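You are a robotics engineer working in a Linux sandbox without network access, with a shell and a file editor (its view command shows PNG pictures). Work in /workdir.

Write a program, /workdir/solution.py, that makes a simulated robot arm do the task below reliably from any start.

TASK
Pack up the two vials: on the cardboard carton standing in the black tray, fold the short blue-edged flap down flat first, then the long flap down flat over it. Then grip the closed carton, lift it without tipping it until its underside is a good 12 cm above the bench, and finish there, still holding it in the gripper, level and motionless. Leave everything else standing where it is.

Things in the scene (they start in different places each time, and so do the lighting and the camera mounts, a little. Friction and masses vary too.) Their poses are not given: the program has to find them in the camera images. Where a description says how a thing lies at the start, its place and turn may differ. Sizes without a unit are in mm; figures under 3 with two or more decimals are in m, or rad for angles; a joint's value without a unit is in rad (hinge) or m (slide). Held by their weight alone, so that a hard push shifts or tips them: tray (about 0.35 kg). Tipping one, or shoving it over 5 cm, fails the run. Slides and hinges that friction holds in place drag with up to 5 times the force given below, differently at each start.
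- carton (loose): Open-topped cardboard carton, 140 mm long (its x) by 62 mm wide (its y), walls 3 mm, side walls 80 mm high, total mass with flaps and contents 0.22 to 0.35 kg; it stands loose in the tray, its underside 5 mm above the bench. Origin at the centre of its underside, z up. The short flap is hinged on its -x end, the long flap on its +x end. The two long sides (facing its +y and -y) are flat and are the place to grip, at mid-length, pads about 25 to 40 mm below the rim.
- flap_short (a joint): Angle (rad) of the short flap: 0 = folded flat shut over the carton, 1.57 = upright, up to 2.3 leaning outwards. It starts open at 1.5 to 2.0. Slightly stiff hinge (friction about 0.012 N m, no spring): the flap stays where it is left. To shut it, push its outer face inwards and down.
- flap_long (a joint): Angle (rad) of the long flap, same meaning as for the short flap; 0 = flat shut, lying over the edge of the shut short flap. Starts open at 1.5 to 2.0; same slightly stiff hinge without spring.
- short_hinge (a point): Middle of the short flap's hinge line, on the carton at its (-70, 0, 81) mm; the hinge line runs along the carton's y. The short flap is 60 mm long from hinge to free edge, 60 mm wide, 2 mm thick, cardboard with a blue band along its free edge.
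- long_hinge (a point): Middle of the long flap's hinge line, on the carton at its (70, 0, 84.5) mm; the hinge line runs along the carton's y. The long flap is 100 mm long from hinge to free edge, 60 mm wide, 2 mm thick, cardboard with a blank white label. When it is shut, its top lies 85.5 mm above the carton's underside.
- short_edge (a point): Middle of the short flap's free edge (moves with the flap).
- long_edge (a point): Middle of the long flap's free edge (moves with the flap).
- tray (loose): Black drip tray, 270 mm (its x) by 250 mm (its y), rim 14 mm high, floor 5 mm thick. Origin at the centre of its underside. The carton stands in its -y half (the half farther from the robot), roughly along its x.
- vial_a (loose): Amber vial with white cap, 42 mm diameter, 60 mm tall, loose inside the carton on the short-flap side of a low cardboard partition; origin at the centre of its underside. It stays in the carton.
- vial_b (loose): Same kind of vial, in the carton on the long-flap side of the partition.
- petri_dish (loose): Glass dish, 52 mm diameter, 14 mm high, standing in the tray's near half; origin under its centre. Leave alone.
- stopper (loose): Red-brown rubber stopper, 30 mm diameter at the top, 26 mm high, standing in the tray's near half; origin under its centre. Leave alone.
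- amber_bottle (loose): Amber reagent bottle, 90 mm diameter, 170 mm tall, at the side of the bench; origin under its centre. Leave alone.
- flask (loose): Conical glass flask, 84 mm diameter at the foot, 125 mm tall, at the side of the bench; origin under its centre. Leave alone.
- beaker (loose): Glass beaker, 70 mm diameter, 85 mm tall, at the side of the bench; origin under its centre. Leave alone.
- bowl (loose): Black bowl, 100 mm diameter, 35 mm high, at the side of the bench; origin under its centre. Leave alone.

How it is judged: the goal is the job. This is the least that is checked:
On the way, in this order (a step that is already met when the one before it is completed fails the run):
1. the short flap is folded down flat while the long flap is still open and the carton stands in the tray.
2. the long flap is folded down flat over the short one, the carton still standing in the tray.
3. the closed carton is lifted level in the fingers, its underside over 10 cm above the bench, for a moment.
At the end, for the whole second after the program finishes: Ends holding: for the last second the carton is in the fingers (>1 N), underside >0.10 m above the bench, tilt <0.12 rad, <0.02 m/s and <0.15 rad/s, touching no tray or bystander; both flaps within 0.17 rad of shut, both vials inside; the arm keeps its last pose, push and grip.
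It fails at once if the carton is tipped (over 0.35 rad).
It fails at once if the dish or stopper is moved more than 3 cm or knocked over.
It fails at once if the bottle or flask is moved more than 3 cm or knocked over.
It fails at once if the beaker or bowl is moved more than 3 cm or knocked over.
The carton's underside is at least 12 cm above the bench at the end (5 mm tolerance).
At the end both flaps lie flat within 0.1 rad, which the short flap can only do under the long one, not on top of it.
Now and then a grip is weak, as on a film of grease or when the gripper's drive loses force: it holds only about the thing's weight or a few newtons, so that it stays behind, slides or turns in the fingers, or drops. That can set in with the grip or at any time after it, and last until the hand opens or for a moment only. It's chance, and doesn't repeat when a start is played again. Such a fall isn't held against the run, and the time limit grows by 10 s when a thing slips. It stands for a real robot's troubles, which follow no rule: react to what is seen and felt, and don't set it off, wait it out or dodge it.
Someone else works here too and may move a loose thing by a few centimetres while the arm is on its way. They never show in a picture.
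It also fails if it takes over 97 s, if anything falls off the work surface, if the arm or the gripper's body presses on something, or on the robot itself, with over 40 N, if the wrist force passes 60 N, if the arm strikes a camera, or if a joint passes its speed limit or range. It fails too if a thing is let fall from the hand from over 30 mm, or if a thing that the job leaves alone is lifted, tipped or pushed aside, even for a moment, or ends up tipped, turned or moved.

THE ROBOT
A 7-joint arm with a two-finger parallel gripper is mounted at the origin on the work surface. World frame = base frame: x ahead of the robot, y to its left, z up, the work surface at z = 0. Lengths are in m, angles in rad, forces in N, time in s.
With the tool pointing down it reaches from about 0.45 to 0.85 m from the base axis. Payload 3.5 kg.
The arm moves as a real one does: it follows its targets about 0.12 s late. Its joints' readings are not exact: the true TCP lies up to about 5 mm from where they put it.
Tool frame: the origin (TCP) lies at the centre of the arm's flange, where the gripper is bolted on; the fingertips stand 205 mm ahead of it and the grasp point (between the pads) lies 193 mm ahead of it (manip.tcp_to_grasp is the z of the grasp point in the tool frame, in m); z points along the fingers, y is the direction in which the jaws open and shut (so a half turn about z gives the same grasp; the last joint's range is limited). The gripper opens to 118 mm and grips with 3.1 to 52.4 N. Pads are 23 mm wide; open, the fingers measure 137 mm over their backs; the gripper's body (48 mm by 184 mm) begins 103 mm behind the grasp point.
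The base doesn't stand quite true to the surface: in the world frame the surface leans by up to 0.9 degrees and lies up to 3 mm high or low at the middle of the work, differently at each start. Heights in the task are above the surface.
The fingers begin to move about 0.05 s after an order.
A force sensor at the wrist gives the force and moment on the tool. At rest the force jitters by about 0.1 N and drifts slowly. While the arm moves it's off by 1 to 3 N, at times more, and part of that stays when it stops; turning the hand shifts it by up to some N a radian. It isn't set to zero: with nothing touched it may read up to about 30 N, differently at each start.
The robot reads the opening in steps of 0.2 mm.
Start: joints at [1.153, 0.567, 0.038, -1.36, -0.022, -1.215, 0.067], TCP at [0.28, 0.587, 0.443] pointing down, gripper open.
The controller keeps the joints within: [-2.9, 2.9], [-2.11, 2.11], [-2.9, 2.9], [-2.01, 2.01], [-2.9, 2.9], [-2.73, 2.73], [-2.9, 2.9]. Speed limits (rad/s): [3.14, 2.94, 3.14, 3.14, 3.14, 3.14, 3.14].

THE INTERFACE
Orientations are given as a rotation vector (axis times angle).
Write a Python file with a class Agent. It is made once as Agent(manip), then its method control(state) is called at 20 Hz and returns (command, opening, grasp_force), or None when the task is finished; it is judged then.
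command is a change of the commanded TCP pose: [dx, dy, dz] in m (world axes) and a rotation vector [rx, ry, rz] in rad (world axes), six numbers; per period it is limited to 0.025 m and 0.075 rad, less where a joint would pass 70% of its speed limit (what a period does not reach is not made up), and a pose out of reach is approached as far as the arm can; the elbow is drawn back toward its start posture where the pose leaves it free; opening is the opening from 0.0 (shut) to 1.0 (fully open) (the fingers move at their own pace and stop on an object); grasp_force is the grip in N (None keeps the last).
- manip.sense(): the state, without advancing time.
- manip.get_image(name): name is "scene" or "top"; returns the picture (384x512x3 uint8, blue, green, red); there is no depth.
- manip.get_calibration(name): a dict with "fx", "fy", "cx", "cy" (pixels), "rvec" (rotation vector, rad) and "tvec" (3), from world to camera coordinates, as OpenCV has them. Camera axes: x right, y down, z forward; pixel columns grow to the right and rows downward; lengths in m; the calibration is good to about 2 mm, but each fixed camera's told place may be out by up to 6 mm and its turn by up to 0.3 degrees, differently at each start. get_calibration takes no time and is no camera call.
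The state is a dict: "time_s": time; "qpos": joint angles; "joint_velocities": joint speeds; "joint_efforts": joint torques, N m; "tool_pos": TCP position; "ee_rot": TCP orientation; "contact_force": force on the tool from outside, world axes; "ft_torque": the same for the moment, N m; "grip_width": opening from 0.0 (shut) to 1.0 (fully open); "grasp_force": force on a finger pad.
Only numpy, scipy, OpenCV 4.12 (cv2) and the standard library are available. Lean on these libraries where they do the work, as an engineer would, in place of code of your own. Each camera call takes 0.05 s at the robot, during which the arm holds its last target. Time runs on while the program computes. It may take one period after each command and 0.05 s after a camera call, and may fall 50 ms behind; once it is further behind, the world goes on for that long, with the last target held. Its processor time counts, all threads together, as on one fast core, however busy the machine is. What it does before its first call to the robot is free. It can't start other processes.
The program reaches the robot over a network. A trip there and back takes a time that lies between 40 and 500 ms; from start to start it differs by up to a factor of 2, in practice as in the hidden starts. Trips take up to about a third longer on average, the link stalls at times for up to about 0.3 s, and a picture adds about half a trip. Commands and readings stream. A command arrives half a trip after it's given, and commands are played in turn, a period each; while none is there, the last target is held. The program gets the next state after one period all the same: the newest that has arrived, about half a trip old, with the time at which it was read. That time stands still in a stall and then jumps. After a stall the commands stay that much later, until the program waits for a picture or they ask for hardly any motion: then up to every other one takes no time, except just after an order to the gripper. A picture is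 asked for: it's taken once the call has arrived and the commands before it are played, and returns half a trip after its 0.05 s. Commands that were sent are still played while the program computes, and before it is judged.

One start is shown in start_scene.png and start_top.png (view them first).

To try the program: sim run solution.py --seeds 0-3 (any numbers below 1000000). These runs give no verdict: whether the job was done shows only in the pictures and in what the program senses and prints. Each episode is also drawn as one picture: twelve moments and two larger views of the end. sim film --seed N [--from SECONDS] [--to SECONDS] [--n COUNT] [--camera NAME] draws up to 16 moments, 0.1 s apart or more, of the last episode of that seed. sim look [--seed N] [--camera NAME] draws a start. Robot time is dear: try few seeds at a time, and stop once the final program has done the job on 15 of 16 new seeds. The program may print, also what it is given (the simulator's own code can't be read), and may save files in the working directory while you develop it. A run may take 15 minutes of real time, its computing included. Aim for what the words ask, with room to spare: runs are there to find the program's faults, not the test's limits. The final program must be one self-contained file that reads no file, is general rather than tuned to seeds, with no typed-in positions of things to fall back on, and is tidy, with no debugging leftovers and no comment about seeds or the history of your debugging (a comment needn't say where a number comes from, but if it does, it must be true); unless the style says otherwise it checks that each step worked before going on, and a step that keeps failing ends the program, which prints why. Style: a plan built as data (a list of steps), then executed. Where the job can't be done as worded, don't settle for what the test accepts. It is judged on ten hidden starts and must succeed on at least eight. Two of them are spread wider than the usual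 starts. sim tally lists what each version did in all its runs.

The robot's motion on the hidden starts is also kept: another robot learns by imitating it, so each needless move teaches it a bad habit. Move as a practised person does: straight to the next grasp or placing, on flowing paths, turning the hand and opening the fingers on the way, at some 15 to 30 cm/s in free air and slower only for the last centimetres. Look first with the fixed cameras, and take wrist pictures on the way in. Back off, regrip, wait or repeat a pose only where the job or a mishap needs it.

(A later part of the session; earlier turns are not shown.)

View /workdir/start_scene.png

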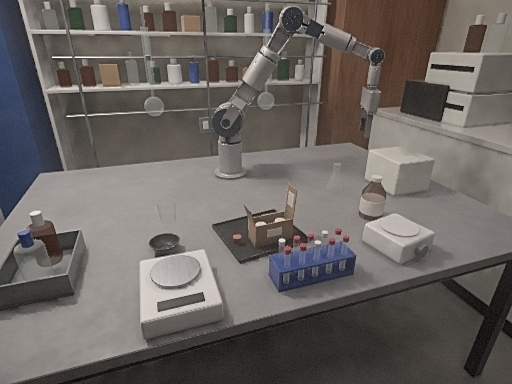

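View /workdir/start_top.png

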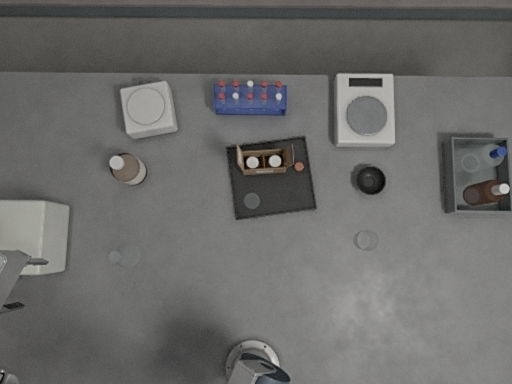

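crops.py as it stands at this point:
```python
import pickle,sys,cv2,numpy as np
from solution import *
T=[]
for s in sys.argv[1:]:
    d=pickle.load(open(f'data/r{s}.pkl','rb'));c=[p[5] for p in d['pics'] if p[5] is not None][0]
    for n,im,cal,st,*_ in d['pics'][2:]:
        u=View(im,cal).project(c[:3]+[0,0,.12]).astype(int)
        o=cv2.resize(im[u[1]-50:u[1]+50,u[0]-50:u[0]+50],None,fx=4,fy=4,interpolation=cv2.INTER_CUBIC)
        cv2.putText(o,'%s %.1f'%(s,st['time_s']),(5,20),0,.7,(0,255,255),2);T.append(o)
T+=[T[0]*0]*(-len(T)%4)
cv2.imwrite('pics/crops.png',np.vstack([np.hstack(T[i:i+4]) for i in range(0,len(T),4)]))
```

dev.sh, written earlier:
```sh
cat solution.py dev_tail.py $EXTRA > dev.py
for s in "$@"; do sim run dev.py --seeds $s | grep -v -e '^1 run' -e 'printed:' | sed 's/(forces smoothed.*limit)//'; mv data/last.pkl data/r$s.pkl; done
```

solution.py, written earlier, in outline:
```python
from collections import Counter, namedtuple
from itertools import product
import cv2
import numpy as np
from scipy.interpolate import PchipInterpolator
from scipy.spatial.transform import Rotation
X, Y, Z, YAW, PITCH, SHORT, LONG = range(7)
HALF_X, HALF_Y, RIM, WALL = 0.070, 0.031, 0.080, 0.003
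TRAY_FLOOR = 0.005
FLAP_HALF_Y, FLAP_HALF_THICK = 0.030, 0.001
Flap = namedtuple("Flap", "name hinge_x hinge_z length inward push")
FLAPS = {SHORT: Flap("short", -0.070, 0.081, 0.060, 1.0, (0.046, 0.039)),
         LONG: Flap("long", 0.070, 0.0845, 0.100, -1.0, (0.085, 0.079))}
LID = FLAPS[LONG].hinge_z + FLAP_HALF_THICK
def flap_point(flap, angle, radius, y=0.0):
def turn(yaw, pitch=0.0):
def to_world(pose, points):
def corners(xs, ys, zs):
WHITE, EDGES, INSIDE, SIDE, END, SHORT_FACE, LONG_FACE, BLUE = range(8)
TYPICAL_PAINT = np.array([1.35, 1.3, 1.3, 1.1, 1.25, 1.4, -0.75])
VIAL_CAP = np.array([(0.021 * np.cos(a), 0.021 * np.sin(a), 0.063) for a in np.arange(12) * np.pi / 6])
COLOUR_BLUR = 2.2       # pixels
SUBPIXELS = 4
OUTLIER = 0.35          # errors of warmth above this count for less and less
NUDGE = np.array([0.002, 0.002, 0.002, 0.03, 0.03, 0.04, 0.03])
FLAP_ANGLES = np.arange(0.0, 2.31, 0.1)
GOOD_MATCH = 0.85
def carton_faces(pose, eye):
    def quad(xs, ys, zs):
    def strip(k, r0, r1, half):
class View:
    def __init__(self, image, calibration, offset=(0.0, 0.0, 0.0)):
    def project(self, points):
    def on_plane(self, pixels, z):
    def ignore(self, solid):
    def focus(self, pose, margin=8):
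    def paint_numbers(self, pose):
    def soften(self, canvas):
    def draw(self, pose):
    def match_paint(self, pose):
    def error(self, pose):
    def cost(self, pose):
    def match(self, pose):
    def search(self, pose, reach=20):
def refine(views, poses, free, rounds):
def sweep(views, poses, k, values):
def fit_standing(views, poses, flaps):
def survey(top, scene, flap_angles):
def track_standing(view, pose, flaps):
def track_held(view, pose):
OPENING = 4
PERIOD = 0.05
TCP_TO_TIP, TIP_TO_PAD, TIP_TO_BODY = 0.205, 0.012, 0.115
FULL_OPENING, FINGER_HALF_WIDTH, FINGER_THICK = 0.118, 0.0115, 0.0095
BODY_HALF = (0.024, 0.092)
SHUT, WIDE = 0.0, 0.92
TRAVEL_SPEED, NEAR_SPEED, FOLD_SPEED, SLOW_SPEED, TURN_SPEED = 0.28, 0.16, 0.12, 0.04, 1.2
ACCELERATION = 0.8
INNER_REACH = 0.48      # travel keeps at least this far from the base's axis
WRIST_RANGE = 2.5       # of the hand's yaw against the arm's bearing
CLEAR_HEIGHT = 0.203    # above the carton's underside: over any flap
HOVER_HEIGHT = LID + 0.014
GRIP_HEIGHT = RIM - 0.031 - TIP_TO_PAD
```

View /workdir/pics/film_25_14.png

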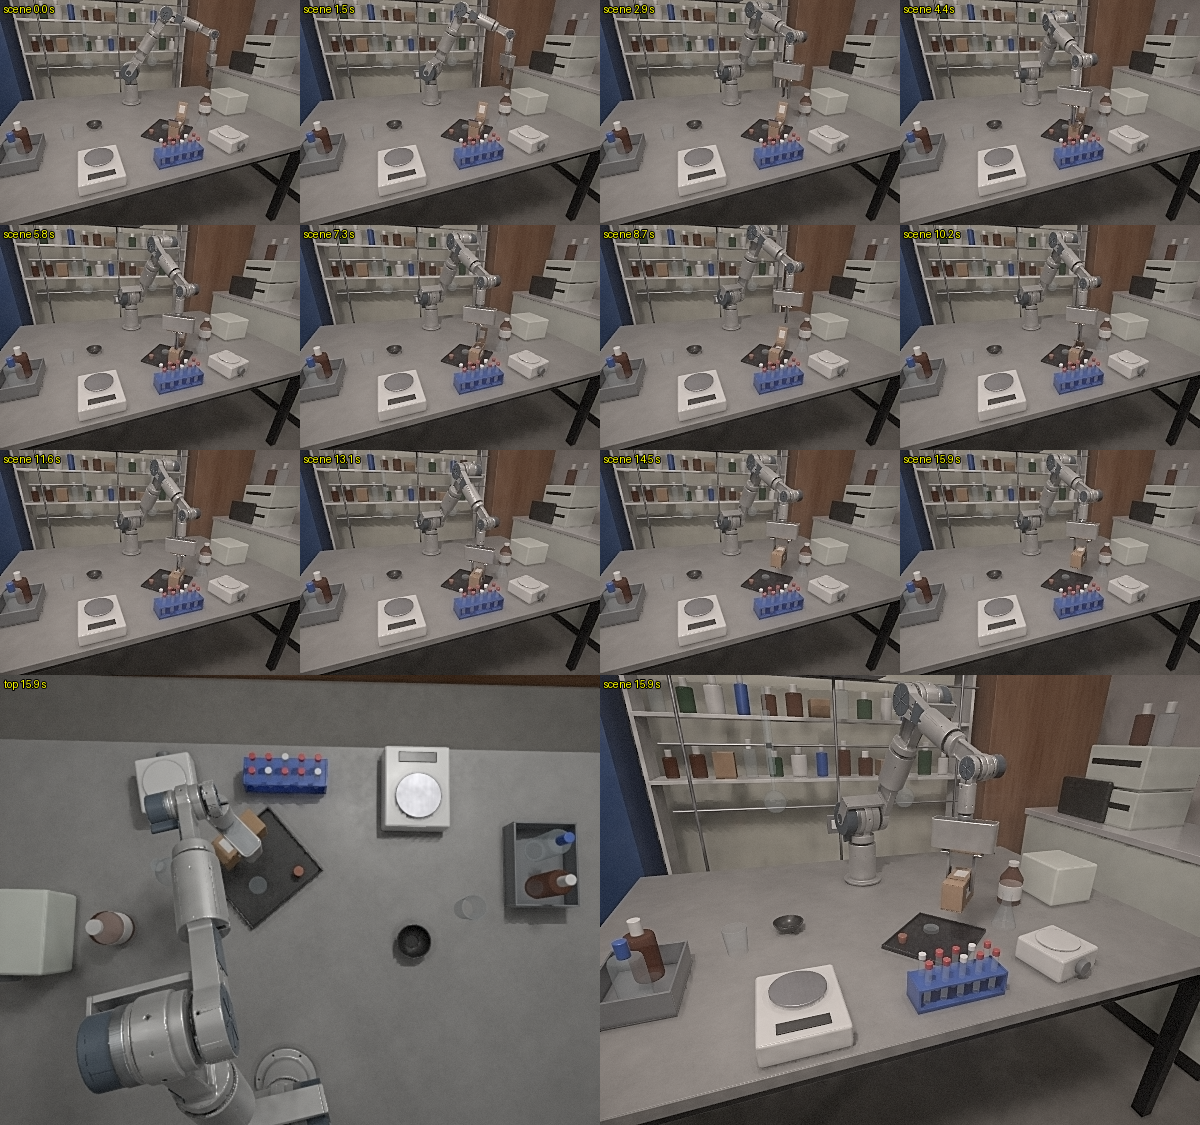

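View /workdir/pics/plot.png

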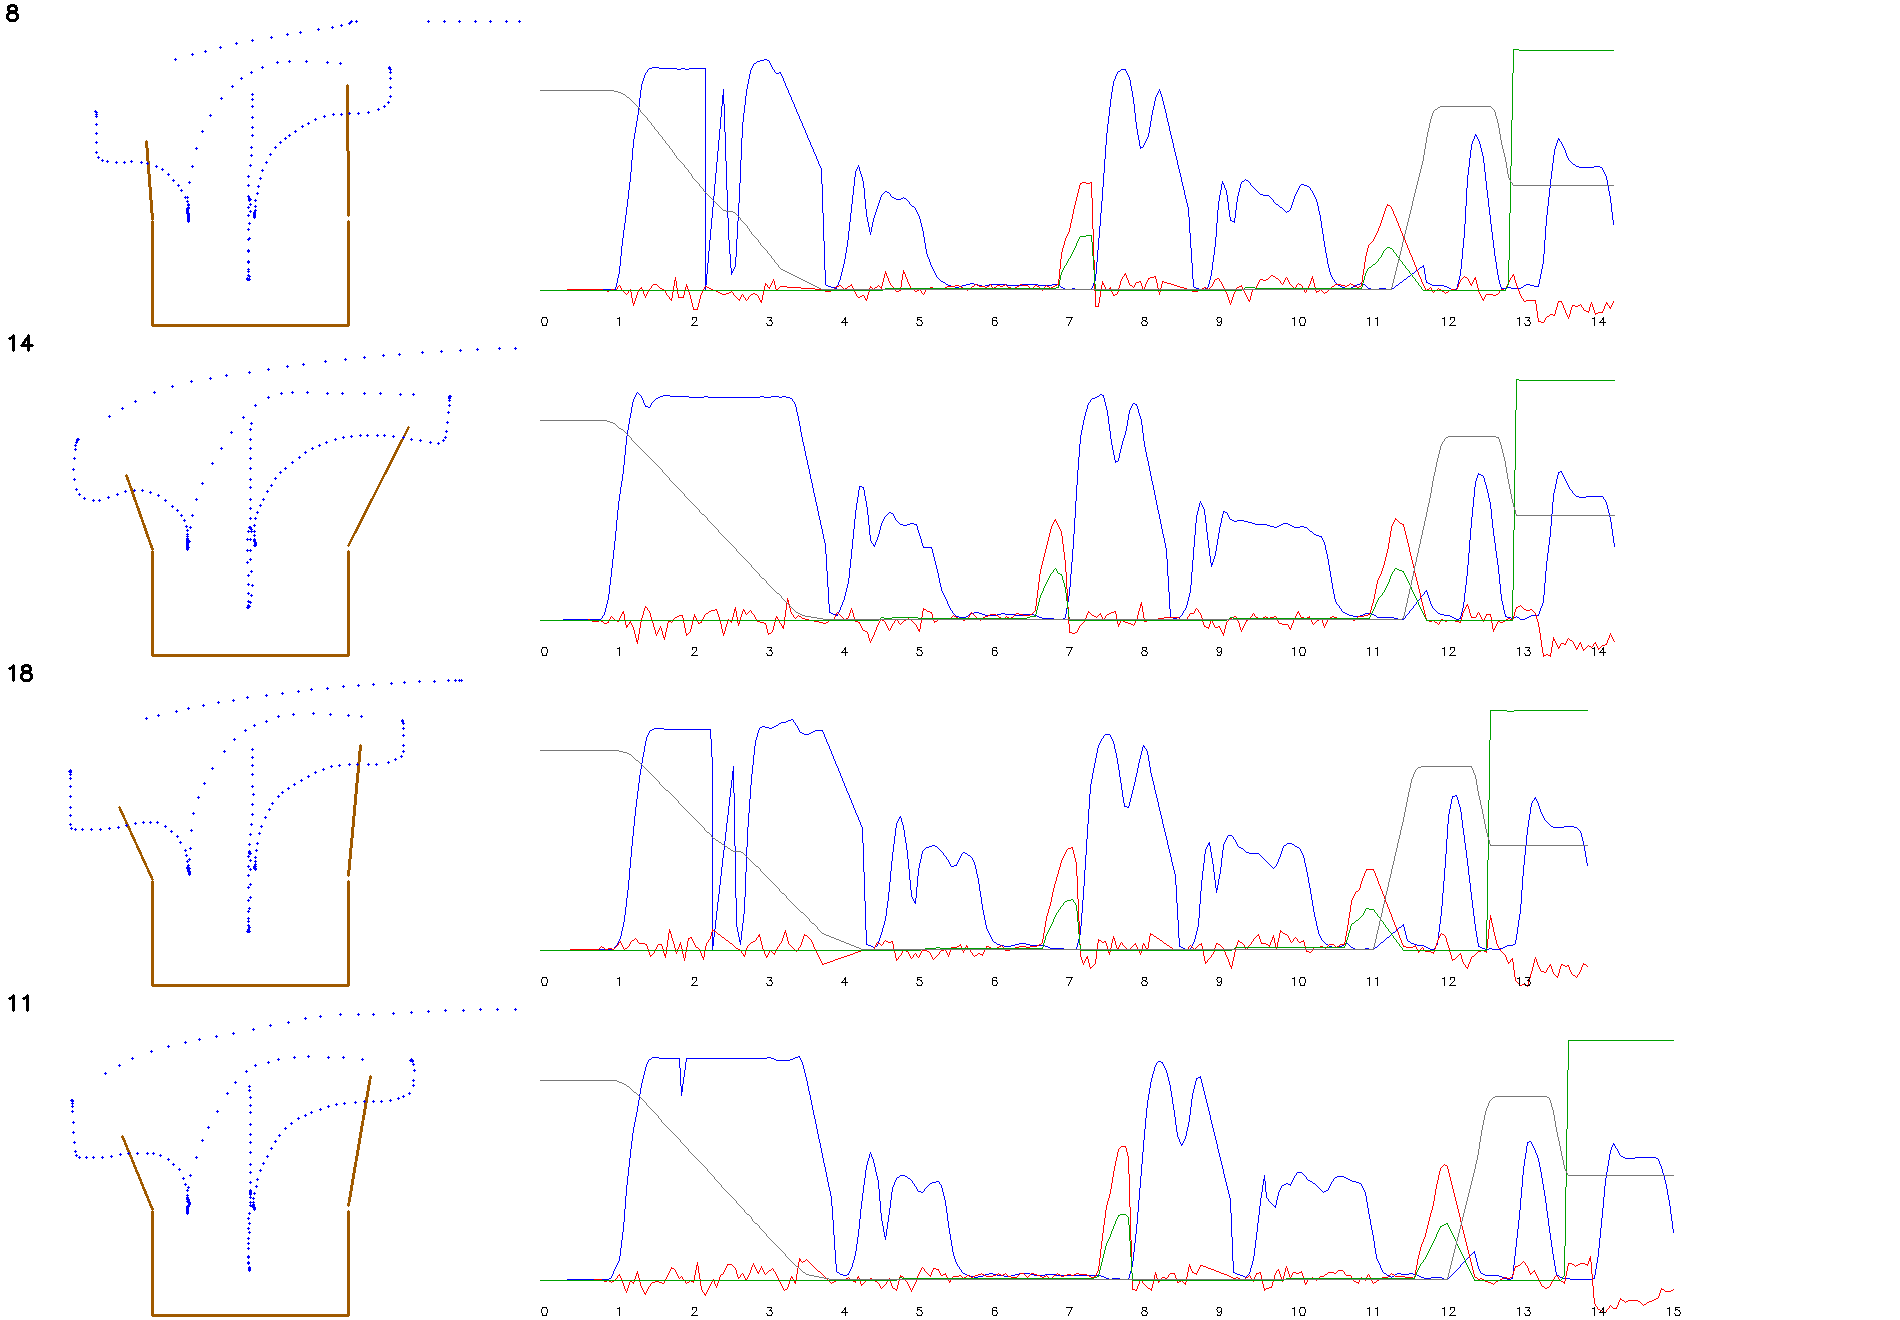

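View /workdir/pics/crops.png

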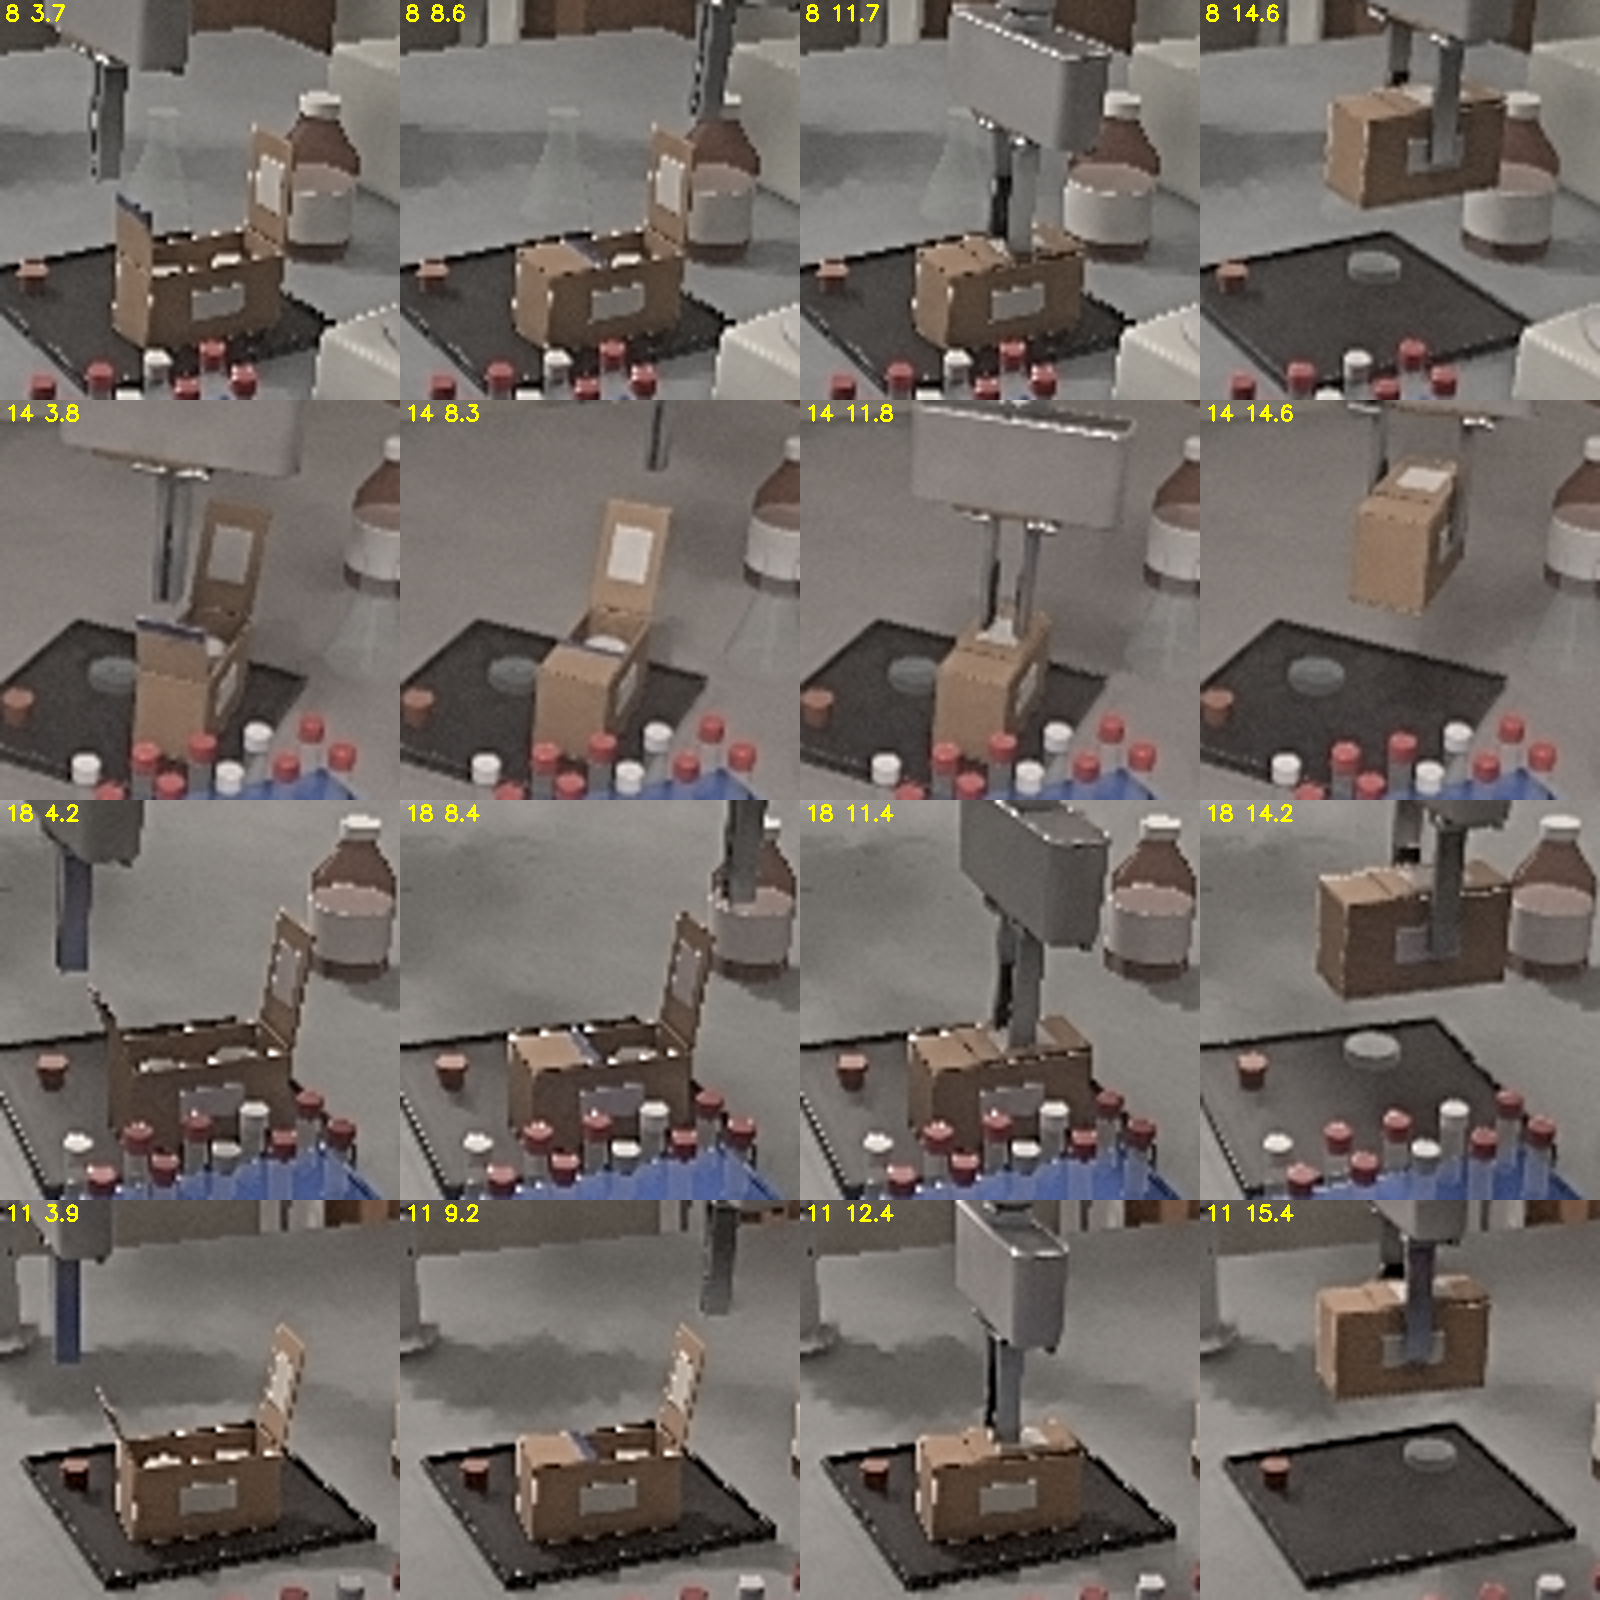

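```bash
cd /workdir; bash dev.sh 1 2 3 4 5 6 7 9 | grep -v drawn
```

```text
seed 1: ran (16.46 s, 0.17 s of it while the program computed)
  peaks : {'wrist_N': 12.88, 'joint_speed': 0.23}
      carton [0.671 0.127 0.005 1.68  0.    1.902 1.817] [-0.011  0.01   0.   ]
      look d [-0.6  0.6] yaw -0.005 [1.902 1.817] m 0.95
      t 7.4 height err -3.3
      look d [0.3 0.1] yaw 0.009 [0.013 1.817] m 0.96
      t 11.6 height err -3.3
      look d [-4.3  0.3] yaw 0.053 [ 0.061 -0.051] m 0.97
      held d [0.  0.4 0.9] [-0.006  0.061 -0.052] m 0.98
    Holding the carton 151 mm above the bench, tilted -0.01 rad, its long flap at -0.05 rad.
seed 2: ran (17.18 s, 0.28 s of it while the program computed)
  peaks : {'wrist_N': 14.32, 'joint_speed': 0.22}
      carton [ 0.661 -0.011  0.005  1.475  0.     2.004  1.828] [ 0.007 -0.002  0.   ]
      look d [ 0.4 -0. ] yaw 0.012 [2.004 1.828] m 0.95
      t 7.7 height err -1.5
      look d [ 0.5 18.3] yaw 0.012 [0.031 1.828] m 0.95
      t 12.2 height err -1.0
      look d [-0.5  0.3] yaw -0.005 [-0.001 -0.024] m 0.96
      held d [ 0.   6.5 -2.3] [-0.029 -0.001 -0.02 ] m 0.99
    Holding the carton 148 mm above the bench, tilted -0.03 rad, its long flap at -0.02 rad.
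seed 3: ran (16.73 s, 0.25 s of it while the program computed)
  peaks : {'wrist_N': 15.3, 'joint_speed': 0.24}
      carton [ 0.637 -0.022  0.005  1.743  0.     1.969  1.622] [-0.001  0.     0.   ]
      look d [-0.1  0.1] yaw 0.002 [1.969 1.622] m 0.97
      t 7.8 height err -1.5
      look d [1.  1.1] yaw 0.019 [0.037 1.622] m 0.98
      t 11.9 height err -1.6
      look d [1.6 1.7] yaw 0.035 [ 0.008 -0.074] m 0.99
      held d [ 0.   7.4 -1.5] [-0.03   0.008 -0.074] m 0.99
    Holding the carton 149 mm above the bench, tilted -0.03 rad, its long flap at -0.07 rad.
seed 4: ran (15.98 s, 0.15 s of it while the program computed)
  peaks : {'wrist_N': 19.61, 'joint_speed': 0.21}
      carton [0.581 0.113 0.005 1.332 0.    1.709 1.662] [ 0.012 -0.006  0.   ]
      look d [0.1 0.3] yaw 0.016 [1.709 1.662] m 0.97
      t 6.9 height err 1.4
      look d [ 0.6 -0.4] yaw 0.029 [0.032 1.662] m 0.95
      t 11.2 height err 0.9
      look d [ 0.1 -0.1] yaw 0.072 [0.045 0.014] m 0.99
      held d [ 0.  -1.6  4.6] [-0.008  0.045 -0.008] m 0.99
    Holding the carton 155 mm above the bench, tilted -0.01 rad, its long flap at -0.01 rad.
seed 5: ran (16.99 s, 0.25 s of it while the program computed)
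  peaks : {'wrist_N': 14.35, 'joint_speed': 0.22}
      carton [0.658 0.039 0.005 1.503 0.    1.813 1.618] [ 0.002 -0.     0.   ]
      look d [-0.1 -0.2] yaw -0.007 [1.813 1.618] m 0.96
      t 7.7 height err -1.7
      look d [0.2 8.8] yaw -0.023 [0.006 1.618] m 0.97
      t 11.9 height err -1.1
      look d [-0.3  0.3] yaw 0.006 [ 0.007 -0.017] m 0.98
      held d [0.  2.5 1.7] [-0.021  0.007 -0.054] m 0.99
    Holding the carton 152 mm above the bench, tilted -0.02 rad, its long flap at -0.05 rad.
seed 6: ran (16.63 s, 0.12 s of it while the program computed)
  peaks : {'wrist_N': 13.5, 'joint_speed': 0.25}
      carton [0.663 0.08  0.005 1.886 0.    1.974 1.761] [ 0.002 -0.002  0.   ]
      look d [ 0.5 -0.3] yaw -0.009 [1.974 1.761] m 0.94
      t 7.3 height err -0.2
      look d [-0.3  3.5] yaw -0.013 [0.026 1.761] m 0.96
      t 11.6 height err -0.1
      look d [-1.   4.2] yaw -0.026 [ 0.018 -0.011] m 0.98
      held d [0.  6.6 2.9] [-0.006  0.018 -0.022] m 0.96
    Holding the carton 153 mm above the bench, tilted -0.01 rad, its long flap at -0.02 rad.
seed 7: ran (15.84 s, 0.29 s of it while the program computed)
  peaks : {'wrist_N': 14.57, 'joint_speed': 0.21}
      carton [0.673 0.039 0.005 1.482 0.    1.722 1.856] [ 0.01  -0.007  0.   ]
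      look d [-0.3  0.1] yaw -0.012 [1.722 1.856] m 0.95
      t 6.5 height err 1.7
      look d [ 0.2 11.1] yaw -0.003 [-0.002  1.856] m 0.95
      t 10.6 height err 2.3
      look d [1.5 0.5] yaw -0.005 [-0.028 -0.106] m 0.95
      held d [0.  3.6 3.5] [-0.041 -0.028 -0.12 ] m 0.98
    Holding the carton 154 mm above the bench, tilted -0.04 rad, its long flap at -0.12 rad.
seed 9: ran (23.2 s, 0.37 s of it while the program computed)
  peaks : {'wrist_N': 13.5, 'joint_speed': 0.23}
      carton [ 0.636 -0.101  0.005  1.527  0.     1.825  1.632] [ 0.007 -0.     0.   ]
      look d [ 0.3 -0.1] yaw -0.003 [1.825 1.632] m 0.96
    9.2 s, fold the short flap: no flap was felt under the fingers
      look d [ 2.4 43.7] yaw 0.016 [1.478 1.6  ] m 0.96
      look d [0.3 0.2] yaw 0.006 [1.478 1.6  ] m 0.96
      t 14.4 height err -2.5
      look d [0.7 4. ] yaw 0.008 [0.022 1.6  ] m 0.97
      t 18.4 height err -3.0
      look d [-6.3  4.1] yaw 0.049 [0.027 0.003] m 0.98
      held d [ 0.   2.3 -1.8] [-0.01   0.027 -0.017] m 0.99
    Holding the carton 148 mm above the bench, tilted -0.01 rad, its long flap at -0.02 rad.
```

```bash
cd /workdir; sim film --seed 9 --from 4.6 --to 7.0 --n 12; cat > seg.py <<'E'
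import pickle,sys
from solution import *
np.set_printoptions(precision=1,suppress=True,linewidth=200)
s,a,b=sys.argv[1],float(sys.argv[2]),float(sys.argv[3]);n=int(sys.argv[4]) if len(sys.argv)>4 else 1
d=pickle.load(open(f'data/r{s}.pkl','rb'));c=[p[5] for p in d['pics'] if p[5] is not None][0];f0=None
for st,h,f in d['log'][::n]:
    if a<st['time_s']<b:
        if f0 is None:f0=st['contact_force']
        print('%.2f'%st['time_s'],(st['tool_pos']-[0,0,.205]-c[:3])@turn(c[3])*1e3,(st['contact_force']-f0)@turn(c[3]),'%.2f w %.1f'%(st['grasp_force'],st['grip_width']*118))
E
python3 seg.py 9 4.6 7; echo; python3 seg.py 2 4.6 6.5; python3 crops.py 9 2 7
```

View /workdir/pics/crops.png

```text
picture: /workdir/pics/part_0_9.png
4.61 [-120.7    0.6  164.8] [0. 0. 0.] 0.00 w 0.6
4.66 [-120.7    0.4  164.9] [-0.2 -0.   0. ] 0.00 w 0.6
4.71 [-120.5    0.1  164.6] [ 0.1 -0.3  0.3] 0.00 w 0.6
4.76 [-120.7   -0.6  163.6] [-1.1 -0.5  0.2] 0.00 w 0.6
4.81 [-121.    -1.8  161.7] [-0.5 -1.   0.7] 0.00 w 0.6
4.86 [-121.1   -2.6  157.4] [-0.5 -0.3  0.4] 0.00 w 0.6
4.92 [-120.8   -2.2  149.2] [ 0.9 -0.5  1. ] 0.00 w 0.6
4.96 [-120.4   -1.7  142.4] [ 0.4  0.6 -0.1] 0.00 w 0.6
5.01 [-119.9   -1.1  134.6] [-0.7 -0.2 -2. ] 0.00 w 0.6
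5.06 [-119.3   -0.6  128.3] [ 0.1 -0.5 -1.4] 0.00 w 0.6
5.11 [-118.7    0.1  124.4] [-0.8  0.  -0.6] 0.00 w 0.6
5.16 [-116.6    0.6  122.8] [-1.9  0.2  0.4] 0.00 w 0.6
5.22 [-111.6    0.5  121.4] [-1.1 -0.6 -1.3] 0.00 w 0.6
5.26 [-106.8    0.4  121.3] [-1.8  0.2 -1.6] 0.00 w 0.6
5.32 [-99.4   0.1 122.6] [-2.3 -0.8 -1.2] 0.51 w 0.6
5.37 [-92.8  -0.  124.3] [-0.8 -0.9 -0.5] 0.42 w 0.6
5.42 [-86.2  -0.2 125.5] [-0.7 -1.2 -0.2] 0.42 w 0.6
5.47 [-79.8  -0.2 125.9] [-1.4 -0.3 -0.1] 0.43 w 0.6
5.52 [-73.7  -0.3 125. ] [-0.2  1.1  1.5] 0.47 w 0.6
5.57 [-68.1  -0.3 123.1] [-1.3 -0.2  1.1] 0.46 w 0.6
5.62 [-63.   -0.2 121.1] [-1.4 -0.7  0.6] 0.56 w 0.6
5.66 [-59.1  -0.1 119.4] [-1.9  0.8  0.8] 0.60 w 0.6
5.72 [-54.3  -0.1 116.3] [-3.3 -0.9  1.4] 0.65 w 0.6
5.77 [-50.9  -0.1 112. ] [-1.3 -0.2  2.6] 0.74 w 0.6
5.82 [-48.2  -0.1 106.6] [-1.3 -0.8  1.4] 0.87 w 0.6
5.86 [-46.5  -0.1 101.8] [-1.2 -0.9  0.6] 0.97 w 0.6
5.92 [-45.1   0.   96. ] [-1.   0.4  1. ] 0.79 w 0.6
5.97 [-44.7   0.1  92.6] [-0.4 -0.   0.6] 0.76 w 0.6
6.01 [-44.6   0.   91. ] [-1.5 -0.6  1. ] 0.92 w 0.6
6.06 [-44.4  -0.1  89.8] [-1.8 -0.4  1.3] 0.89 w 0.6
6.12 [-44.1  -0.1  89. ] [-1.9  0.2  1.3] 0.89 w 0.6
6.16 [-43.9  -0.2  88.7] [-1.7 -0.1  1.3] 0.90 w 0.6
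6.22 [-43.5  -0.3  88.5] [-1.4 -0.1  1.4] 0.91 w 0.6
6.26 [-43.3  -0.3  88.3] [-1.5 -0.2  1.6] 0.92 w 0.6
6.32 [-43.   -0.4  88.2] [-1.6 -0.1  1.9] 0.92 w 0.6
6.37 [-42.7  -0.5  87.9] [-1.7 -0.3  1.5] 0.92 w 0.6
6.41 [-42.5  -0.5  87.5] [-1.5  0.1  1.2] 0.91 w 0.6
6.47 [-42.2  -0.5  87. ] [-1.3 -0.1  1.3] 0.85 w 0.6
6.51 [-42.3  -0.5  86.7] [-1.  -1.   1.3] 0.78 w 0.6
6.56 [-42.5  -0.5  86.3] [-0.3 -0.6  0.4] 0.43 w 0.6
6.61 [-42.7  -0.4  85.9] [-0.3 -0.3 -0.3] 0.17 w 0.6
6.66 [-43.   -0.2  85.6] [ 0.3  0.2 -0.1] 0.01 w 0.6
6.71 [-43.3  -0.2  85.2] [ 0.1 -0.3 -0.5] 0.00 w 0.6
6.76 [-43.6  -0.1  84.9] [-0.2 -0.2 -0.6] 0.00 w 0.6
6.82 [-43.9  -0.1  84.5] [ 0.2 -0.1 -0.2] 0.00 w 0.6
6.86 [-44.1  -0.1  84.2] [-0.1 -0.1 -0.3] 0.00 w 0.6
6.92 [-44.3  -0.1  83.8] [-0.3 -0.1 -0.3] 0.00 w 0.6
6.97 [-44.4  -0.1  83.5] [-0.2 -0.  -0.2] 0.00 w 0.6

4.63 [-130.2    0.3  164.6] [0. 0. 0.] 0.00 w 0.6
4.68 [-130.     0.   164.2] [-0.3  0.2  0.4] 0.00 w 0.6
4.74 [-130.    -0.9  162.9] [-0.2 -0.3  0.4] 0.00 w 0.6
4.79 [-130.2   -2.1  160.7] [ 0.9 -1.2  0.6] 0.00 w 0.6
4.84 [-130.2   -2.6  155.9] [ 1.7 -0.9  0.4] 0.00 w 0.6
4.89 [-130.1   -2.3  148.7] [-1.2 -0.5  0.4] 0.00 w 0.6
4.93 [-129.8   -1.8  141.7] [-0.1  0.7 -1. ] 0.00 w 0.6
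4.99 [-129.4   -1.2  132. ] [-0.9  0.8 -3.1] 0.00 w 0.6
5.04 [-129.1   -0.7  125. ] [-0.3  1.7 -1.8] 0.00 w 0.6
5.09 [-128.8   -0.3  120.3] [-1.1 -0.5 -2.9] 0.00 w 0.6
5.14 [-127.2    0.   118.4] [-1.6  0.5 -1.4] 0.00 w 0.6
5.19 [-123.6   -0.1  118. ] [-1.  -0.5 -2. ] 0.00 w 0.6
5.24 [-118.2   -0.4  117.9] [-0.1 -0.4 -1.7] 0.00 w 0.6
5.29 [-111.9   -0.7  118.8] [ 0.5  0.4 -1.9] 0.00 w 0.6
5.34 [-105.4   -1.1  120.7] [-0.8  0.1 -1.1] 0.46 w 0.6
5.39 [-98.9  -1.3 122.9] [ 0.8  0.2 -1.6] 0.39 w 0.6
5.44 [-92.5  -1.1 124.9] [-0.5  0.4 -0.2] 0.41 w 0.6
5.49 [-86.2  -0.9 126.3] [-0.7  0.6 -0.6] 0.55 w 0.6
5.53 [-81.2  -0.8 126.6] [-1.   1.1  0. ] 0.56 w 0.6
5.59 [-74.3  -0.2 125.7] [ 0.3  1.  -0.3] 0.54 w 0.6
5.63 [-69.6   0.4 124.9] [-0.7  0.4 -0.6] 0.53 w 0.6
5.68 [-64.3   0.8 123.8] [-1.  -1.1 -0.9] 0.38 w 0.6
5.74 [-58.7   0.5 121. ] [-1.3 -1.   2.1] 0.60 w 0.6
5.78 [-55.1   0.4 117.8] [-0.6  0.   2.5] 0.64 w 0.6
5.84 [-50.9   0.2 111.7] [-0.2  0.1  2.8] 0.71 w 0.6
5.89 [-48.    0.1 105.7] [-1.6 -1.2  2.1] 0.78 w 0.6
5.94 [-46.    0.1  99.9] [-0.6  0.2  1.3] 0.85 w 0.6
5.99 [-44.8   0.1  95.2] [ 0.9 -0.4  0.9] 0.88 w 0.6
6.04 [-44.2   0.1  92.1] [1.7 0.1 1.9] 0.89 w 0.6
6.09 [-44.1   0.1  90.3] [0.8 0.6 1.7] 0.89 w 0.6
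6.14 [-44.    0.1  89.4] [0.9 0.6 1.7] 0.89 w 0.6
6.19 [-43.8   0.1  88.8] [1.1 0.7 2. ] 0.88 w 0.6
6.24 [-43.6   0.1  88.5] [0.7 0.8 1.7] 0.87 w 0.6
6.29 [-43.5   0.2  88.3] [0.6 0.9 1.7] 0.86 w 0.6
6.34 [-43.4   0.2  88.2] [0.3 0.8 1.4] 0.86 w 0.6
6.39 [-43.2   0.2  88.1] [-0.1  0.9  1.1] 0.85 w 0.6
6.44 [-43.1   0.1  87.9] [-0.1  0.9  1.6] 0.85 w 0.6
6.48 [-43.    0.1  87.6] [-0.3  1.   1.5] 0.85 w 0.6
```

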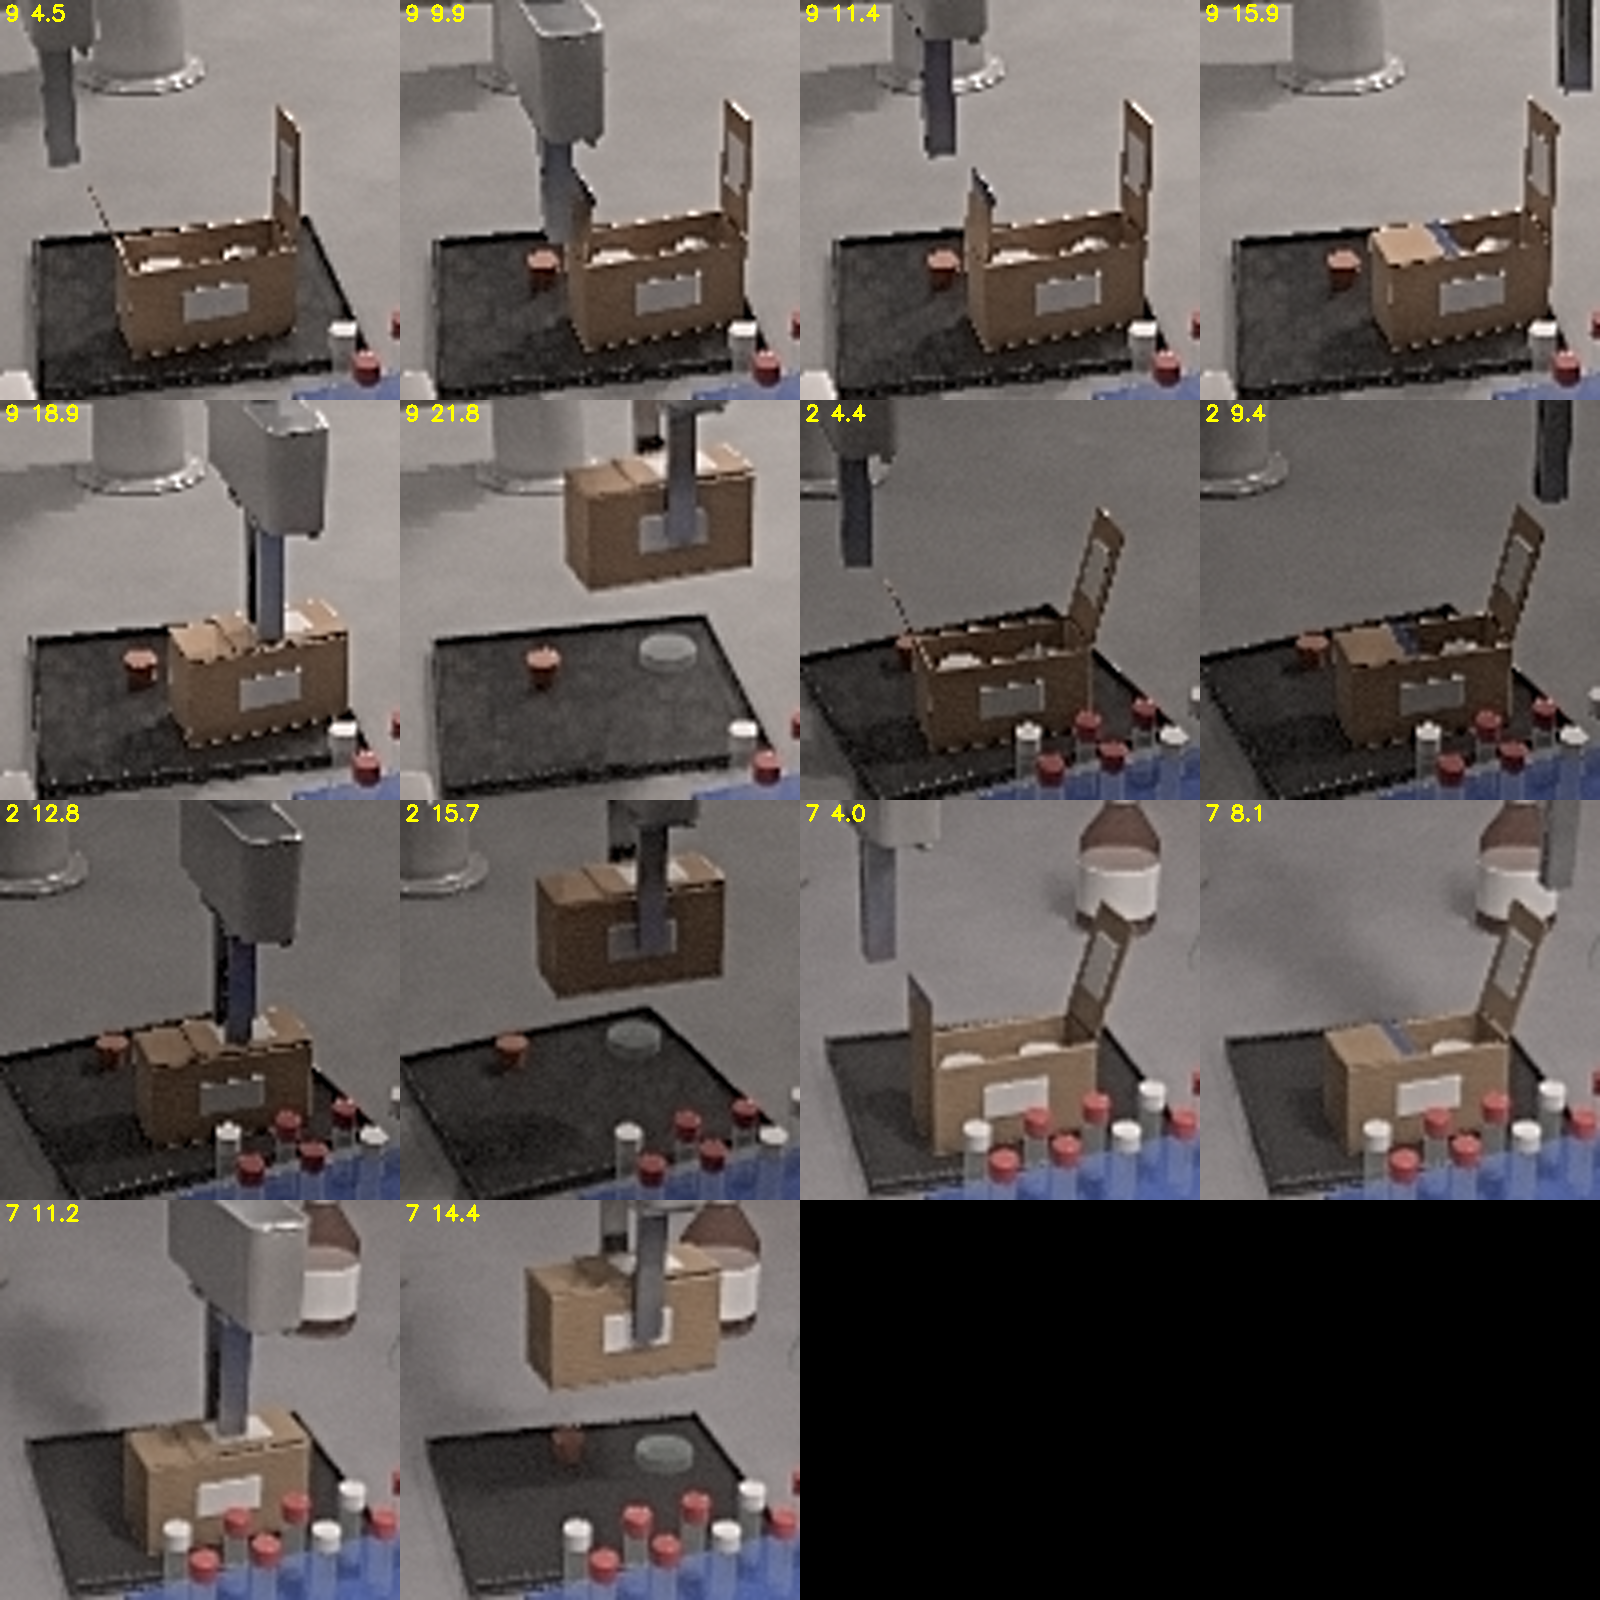

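```bash
cd /workdir; cat > m2d.py <<'E'
import numpy as np
from solution import smooth_path
import solution
def sample(n,seed=0):
    r=np.random.default_rng(seed);u=lambda a,b:r.uniform(a,b,n)
    return dict(tau=u(.025,.06),mt=u(.3,.55),mu=u(.8,1.3),m=u(.22,.35),th=u(1.5,2.),ex=r.normal(0,.004,n),ez=r.normal(0,.0025,n))
def simulate(paths,S,L=.06):
    """paths: (n,T,2) leading lower corner relative to the hinge"""
    n=len(paths);dt=2e-4;I=.008*L*L/3*(L/.06);k=1500.;c=1.5
    xc=np.zeros(n);vc=np.zeros(n);th=S['th'].copy();w=np.zeros(n);ft=np.zeros(n);E=np.c_[S['ex'],S['ez']]
    miss=np.zeros(n,bool);tip=np.zeros(n)
    for i in range(paths.shape[1]-1):
        V=(paths[:,i+1]-paths[:,i])/.05
        for j in range(250):
            P=paths[:,i]+V*j*dt+E;px=P[:,0]-xc;pz=P[:,1];co,si=np.cos(th),np.sin(th)
            r=px*co+pz*si;dc=px*si-pz*co+.001
            ex,ez=L*co,L*si
            corner=(th<np.pi/2)&(r<L)&(r>0)&(dc>0)&(dc<.004)
            ds,db=px-ex+.001,ez-pz
            ins=~corner&(ds>0)&(db>0)&(ds<.024)&(np.minimum(ds,db)<.004)
            side=ins&(ds<db);bot=ins&~side
            nx=np.where(corner,si,side*1.);nz=np.where(corner,-co,bot*-1.)
            d=np.where(corner,dc,np.where(side,ds,bot*db));rr=np.where(corner,r,L)
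            ux=V[:,0]-vc+w*rr*si;uz=V[:,1]-w*rr*co
            N=np.clip(k*d+c*(ux*nx+uz*nz),0,8)*(d>0)
            ut=-ux*nz+uz*nx
            ft=np.clip(ft+k*ut*dt,-S['mu']*N,S['mu']*N)
            Fx=N*nx-ft*nz;Fz=N*nz+ft*nx
            w=w+dt*rr*(co*Fz-si*Fx)/I;w=np.sign(w)*np.maximum(abs(w)-dt*S['tau']/I,0);th=np.clip(th+w*dt,0,2.3);w*=(th>0)&(th<2.3)
            vc=vc+dt*Fx/S['m'];vc=np.sign(vc)*np.maximum(abs(vc)-dt*S['mt']*(S['m']*9.81-Fz)/S['m'],0);xc+=vc*dt
    return xc,th,px
def build(fn,S):
    ps=[]
    for a in S['th']:
        pts,sp=fn(a);ps.append(smooth_path([[x,0,z,0,0] for x,z in pts],sp)[:,[0,2]])
    T=max(map(len,ps))+1
    return np.array([np.r_[p,np.repeat(p[-1:],T-len(p),0)] for p in ps])
def report(name,fn,S,L=.06):
    P=build(fn,S);xc,th,px=simulate(P,S,L);a=abs(xc)*1e3
    print('%-42s T %.2f slide mean %.1f p90 %.1f p98 %.1f  fail %.3f  r_end p2 %.0f p98 %.0f'%(name,P.shape[1]*.05,a.mean(),*np.percentile(a,[90,98]),np.mean((th>.7)|(px<.015)),*np.percentile(px*1e3,[2,98])),flush=True)
def spiral(r0,r1,v,run=.016,L=.06,over=.017,ad=.15,zend=.009):
    def fn(a):
        b=max(a+ad,np.pi/2);ex,ez=L*np.cos(b),L*np.sin(b);en=min(ez-over,r0)+.003
        pts=[(ex-run,L+.022)]+[(ex-.011,en)]+[(r*np.cos(t)-.001,r*np.sin(t)) for t,r in zip(np.linspace(np.pi/2,np.arcsin(zend/r1),6),np.linspace(r0,r1,6))]
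        return pts,[max(v,.16)]+[v]*6
    return fn
if __name__=='__main__':
    S=sample(400)
    report('current',spiral(.046,.039,.12),S)
    for r0,r1 in((.046,.039),(.05,.04),(.05,.046),(.052,.034),(.05,.052)):
        for v,run in((.12,.016),(.25,.016),(.25,.05)):
            report(str((r0,r1,v,run)),spiral(r0,r1,v,run,over=.012),S)
E
time python3 m2d.py
```

```text
current                                    T 1.45 slide mean 1.5 p90 2.2 p98 15.5  fail 0.015  r_end p2 23 p98 45
(0.046, 0.039, 0.12, 0.016)                T 1.40 slide mean 0.7 p90 0.0 p98 2.0  fail 0.013  r_end p2 29 p98 45
(0.046, 0.039, 0.25, 0.016)                T 1.20 slide mean 0.2 p90 0.0 p98 1.1  fail 0.003  r_end p2 29 p98 45
(0.046, 0.039, 0.25, 0.05)                 T 1.15 slide mean 0.2 p90 0.0 p98 1.2  fail 0.003  r_end p2 29 p98 45
(0.05, 0.04, 0.12, 0.016)                  T 1.45 slide mean 0.9 p90 0.1 p98 6.1  fail 0.013  r_end p2 29 p98 46
(0.05, 0.04, 0.25, 0.016)                  T 1.20 slide mean 0.4 p90 0.0 p98 3.5  fail 0.005  r_end p2 30 p98 46
(0.05, 0.04, 0.25, 0.05)                   T 1.15 slide mean 0.6 p90 0.2 p98 5.7  fail 0.007  r_end p2 30 p98 46
(0.05, 0.046, 0.12, 0.016)                 T 1.50 slide mean 1.1 p90 0.9 p98 8.4  fail 0.013  r_end p2 35 p98 52
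(0.05, 0.046, 0.25, 0.016)                 T 1.20 slide mean 0.6 p90 0.5 p98 5.4  fail 0.005  r_end p2 36 p98 52
(0.05, 0.046, 0.25, 0.05)                  T 1.15 slide mean 0.8 p90 1.1 p98 6.7  fail 0.007  r_end p2 35 p98 52
(0.052, 0.034, 0.12, 0.016)                T 1.45 slide mean 1.2 p90 1.7 p98 12.1  fail 0.015  r_end p2 23 p98 40
(0.052, 0.034, 0.25, 0.016)                T 1.25 slide mean 1.0 p90 1.2 p98 12.5  fail 0.013  r_end p2 22 p98 40
(0.052, 0.034, 0.25, 0.05)                 T 1.20 slide mean 1.2 p90 2.1 p98 13.2  fail 0.015  r_end p2 21 p98 40
(0.05, 0.052, 0.12, 0.016)                 T 1.55 slide mean 2.2 p90 5.7 p98 12.2  fail 0.013  r_end p2 42 p98 58
(0.05, 0.052, 0.25, 0.016)                 T 1.25 slide mean 1.3 p90 4.6 p98 10.4  fail 0.003  r_end p2 42 p98 58
(0.05, 0.052, 0.25, 0.05)                  T 1.20 slide mean 1.5 p90 4.9 p98 10.9  fail 0.005  r_end p2 42 p98 58

real	0m17.570s
user	0m17.944s
sys	0m0.116s
```

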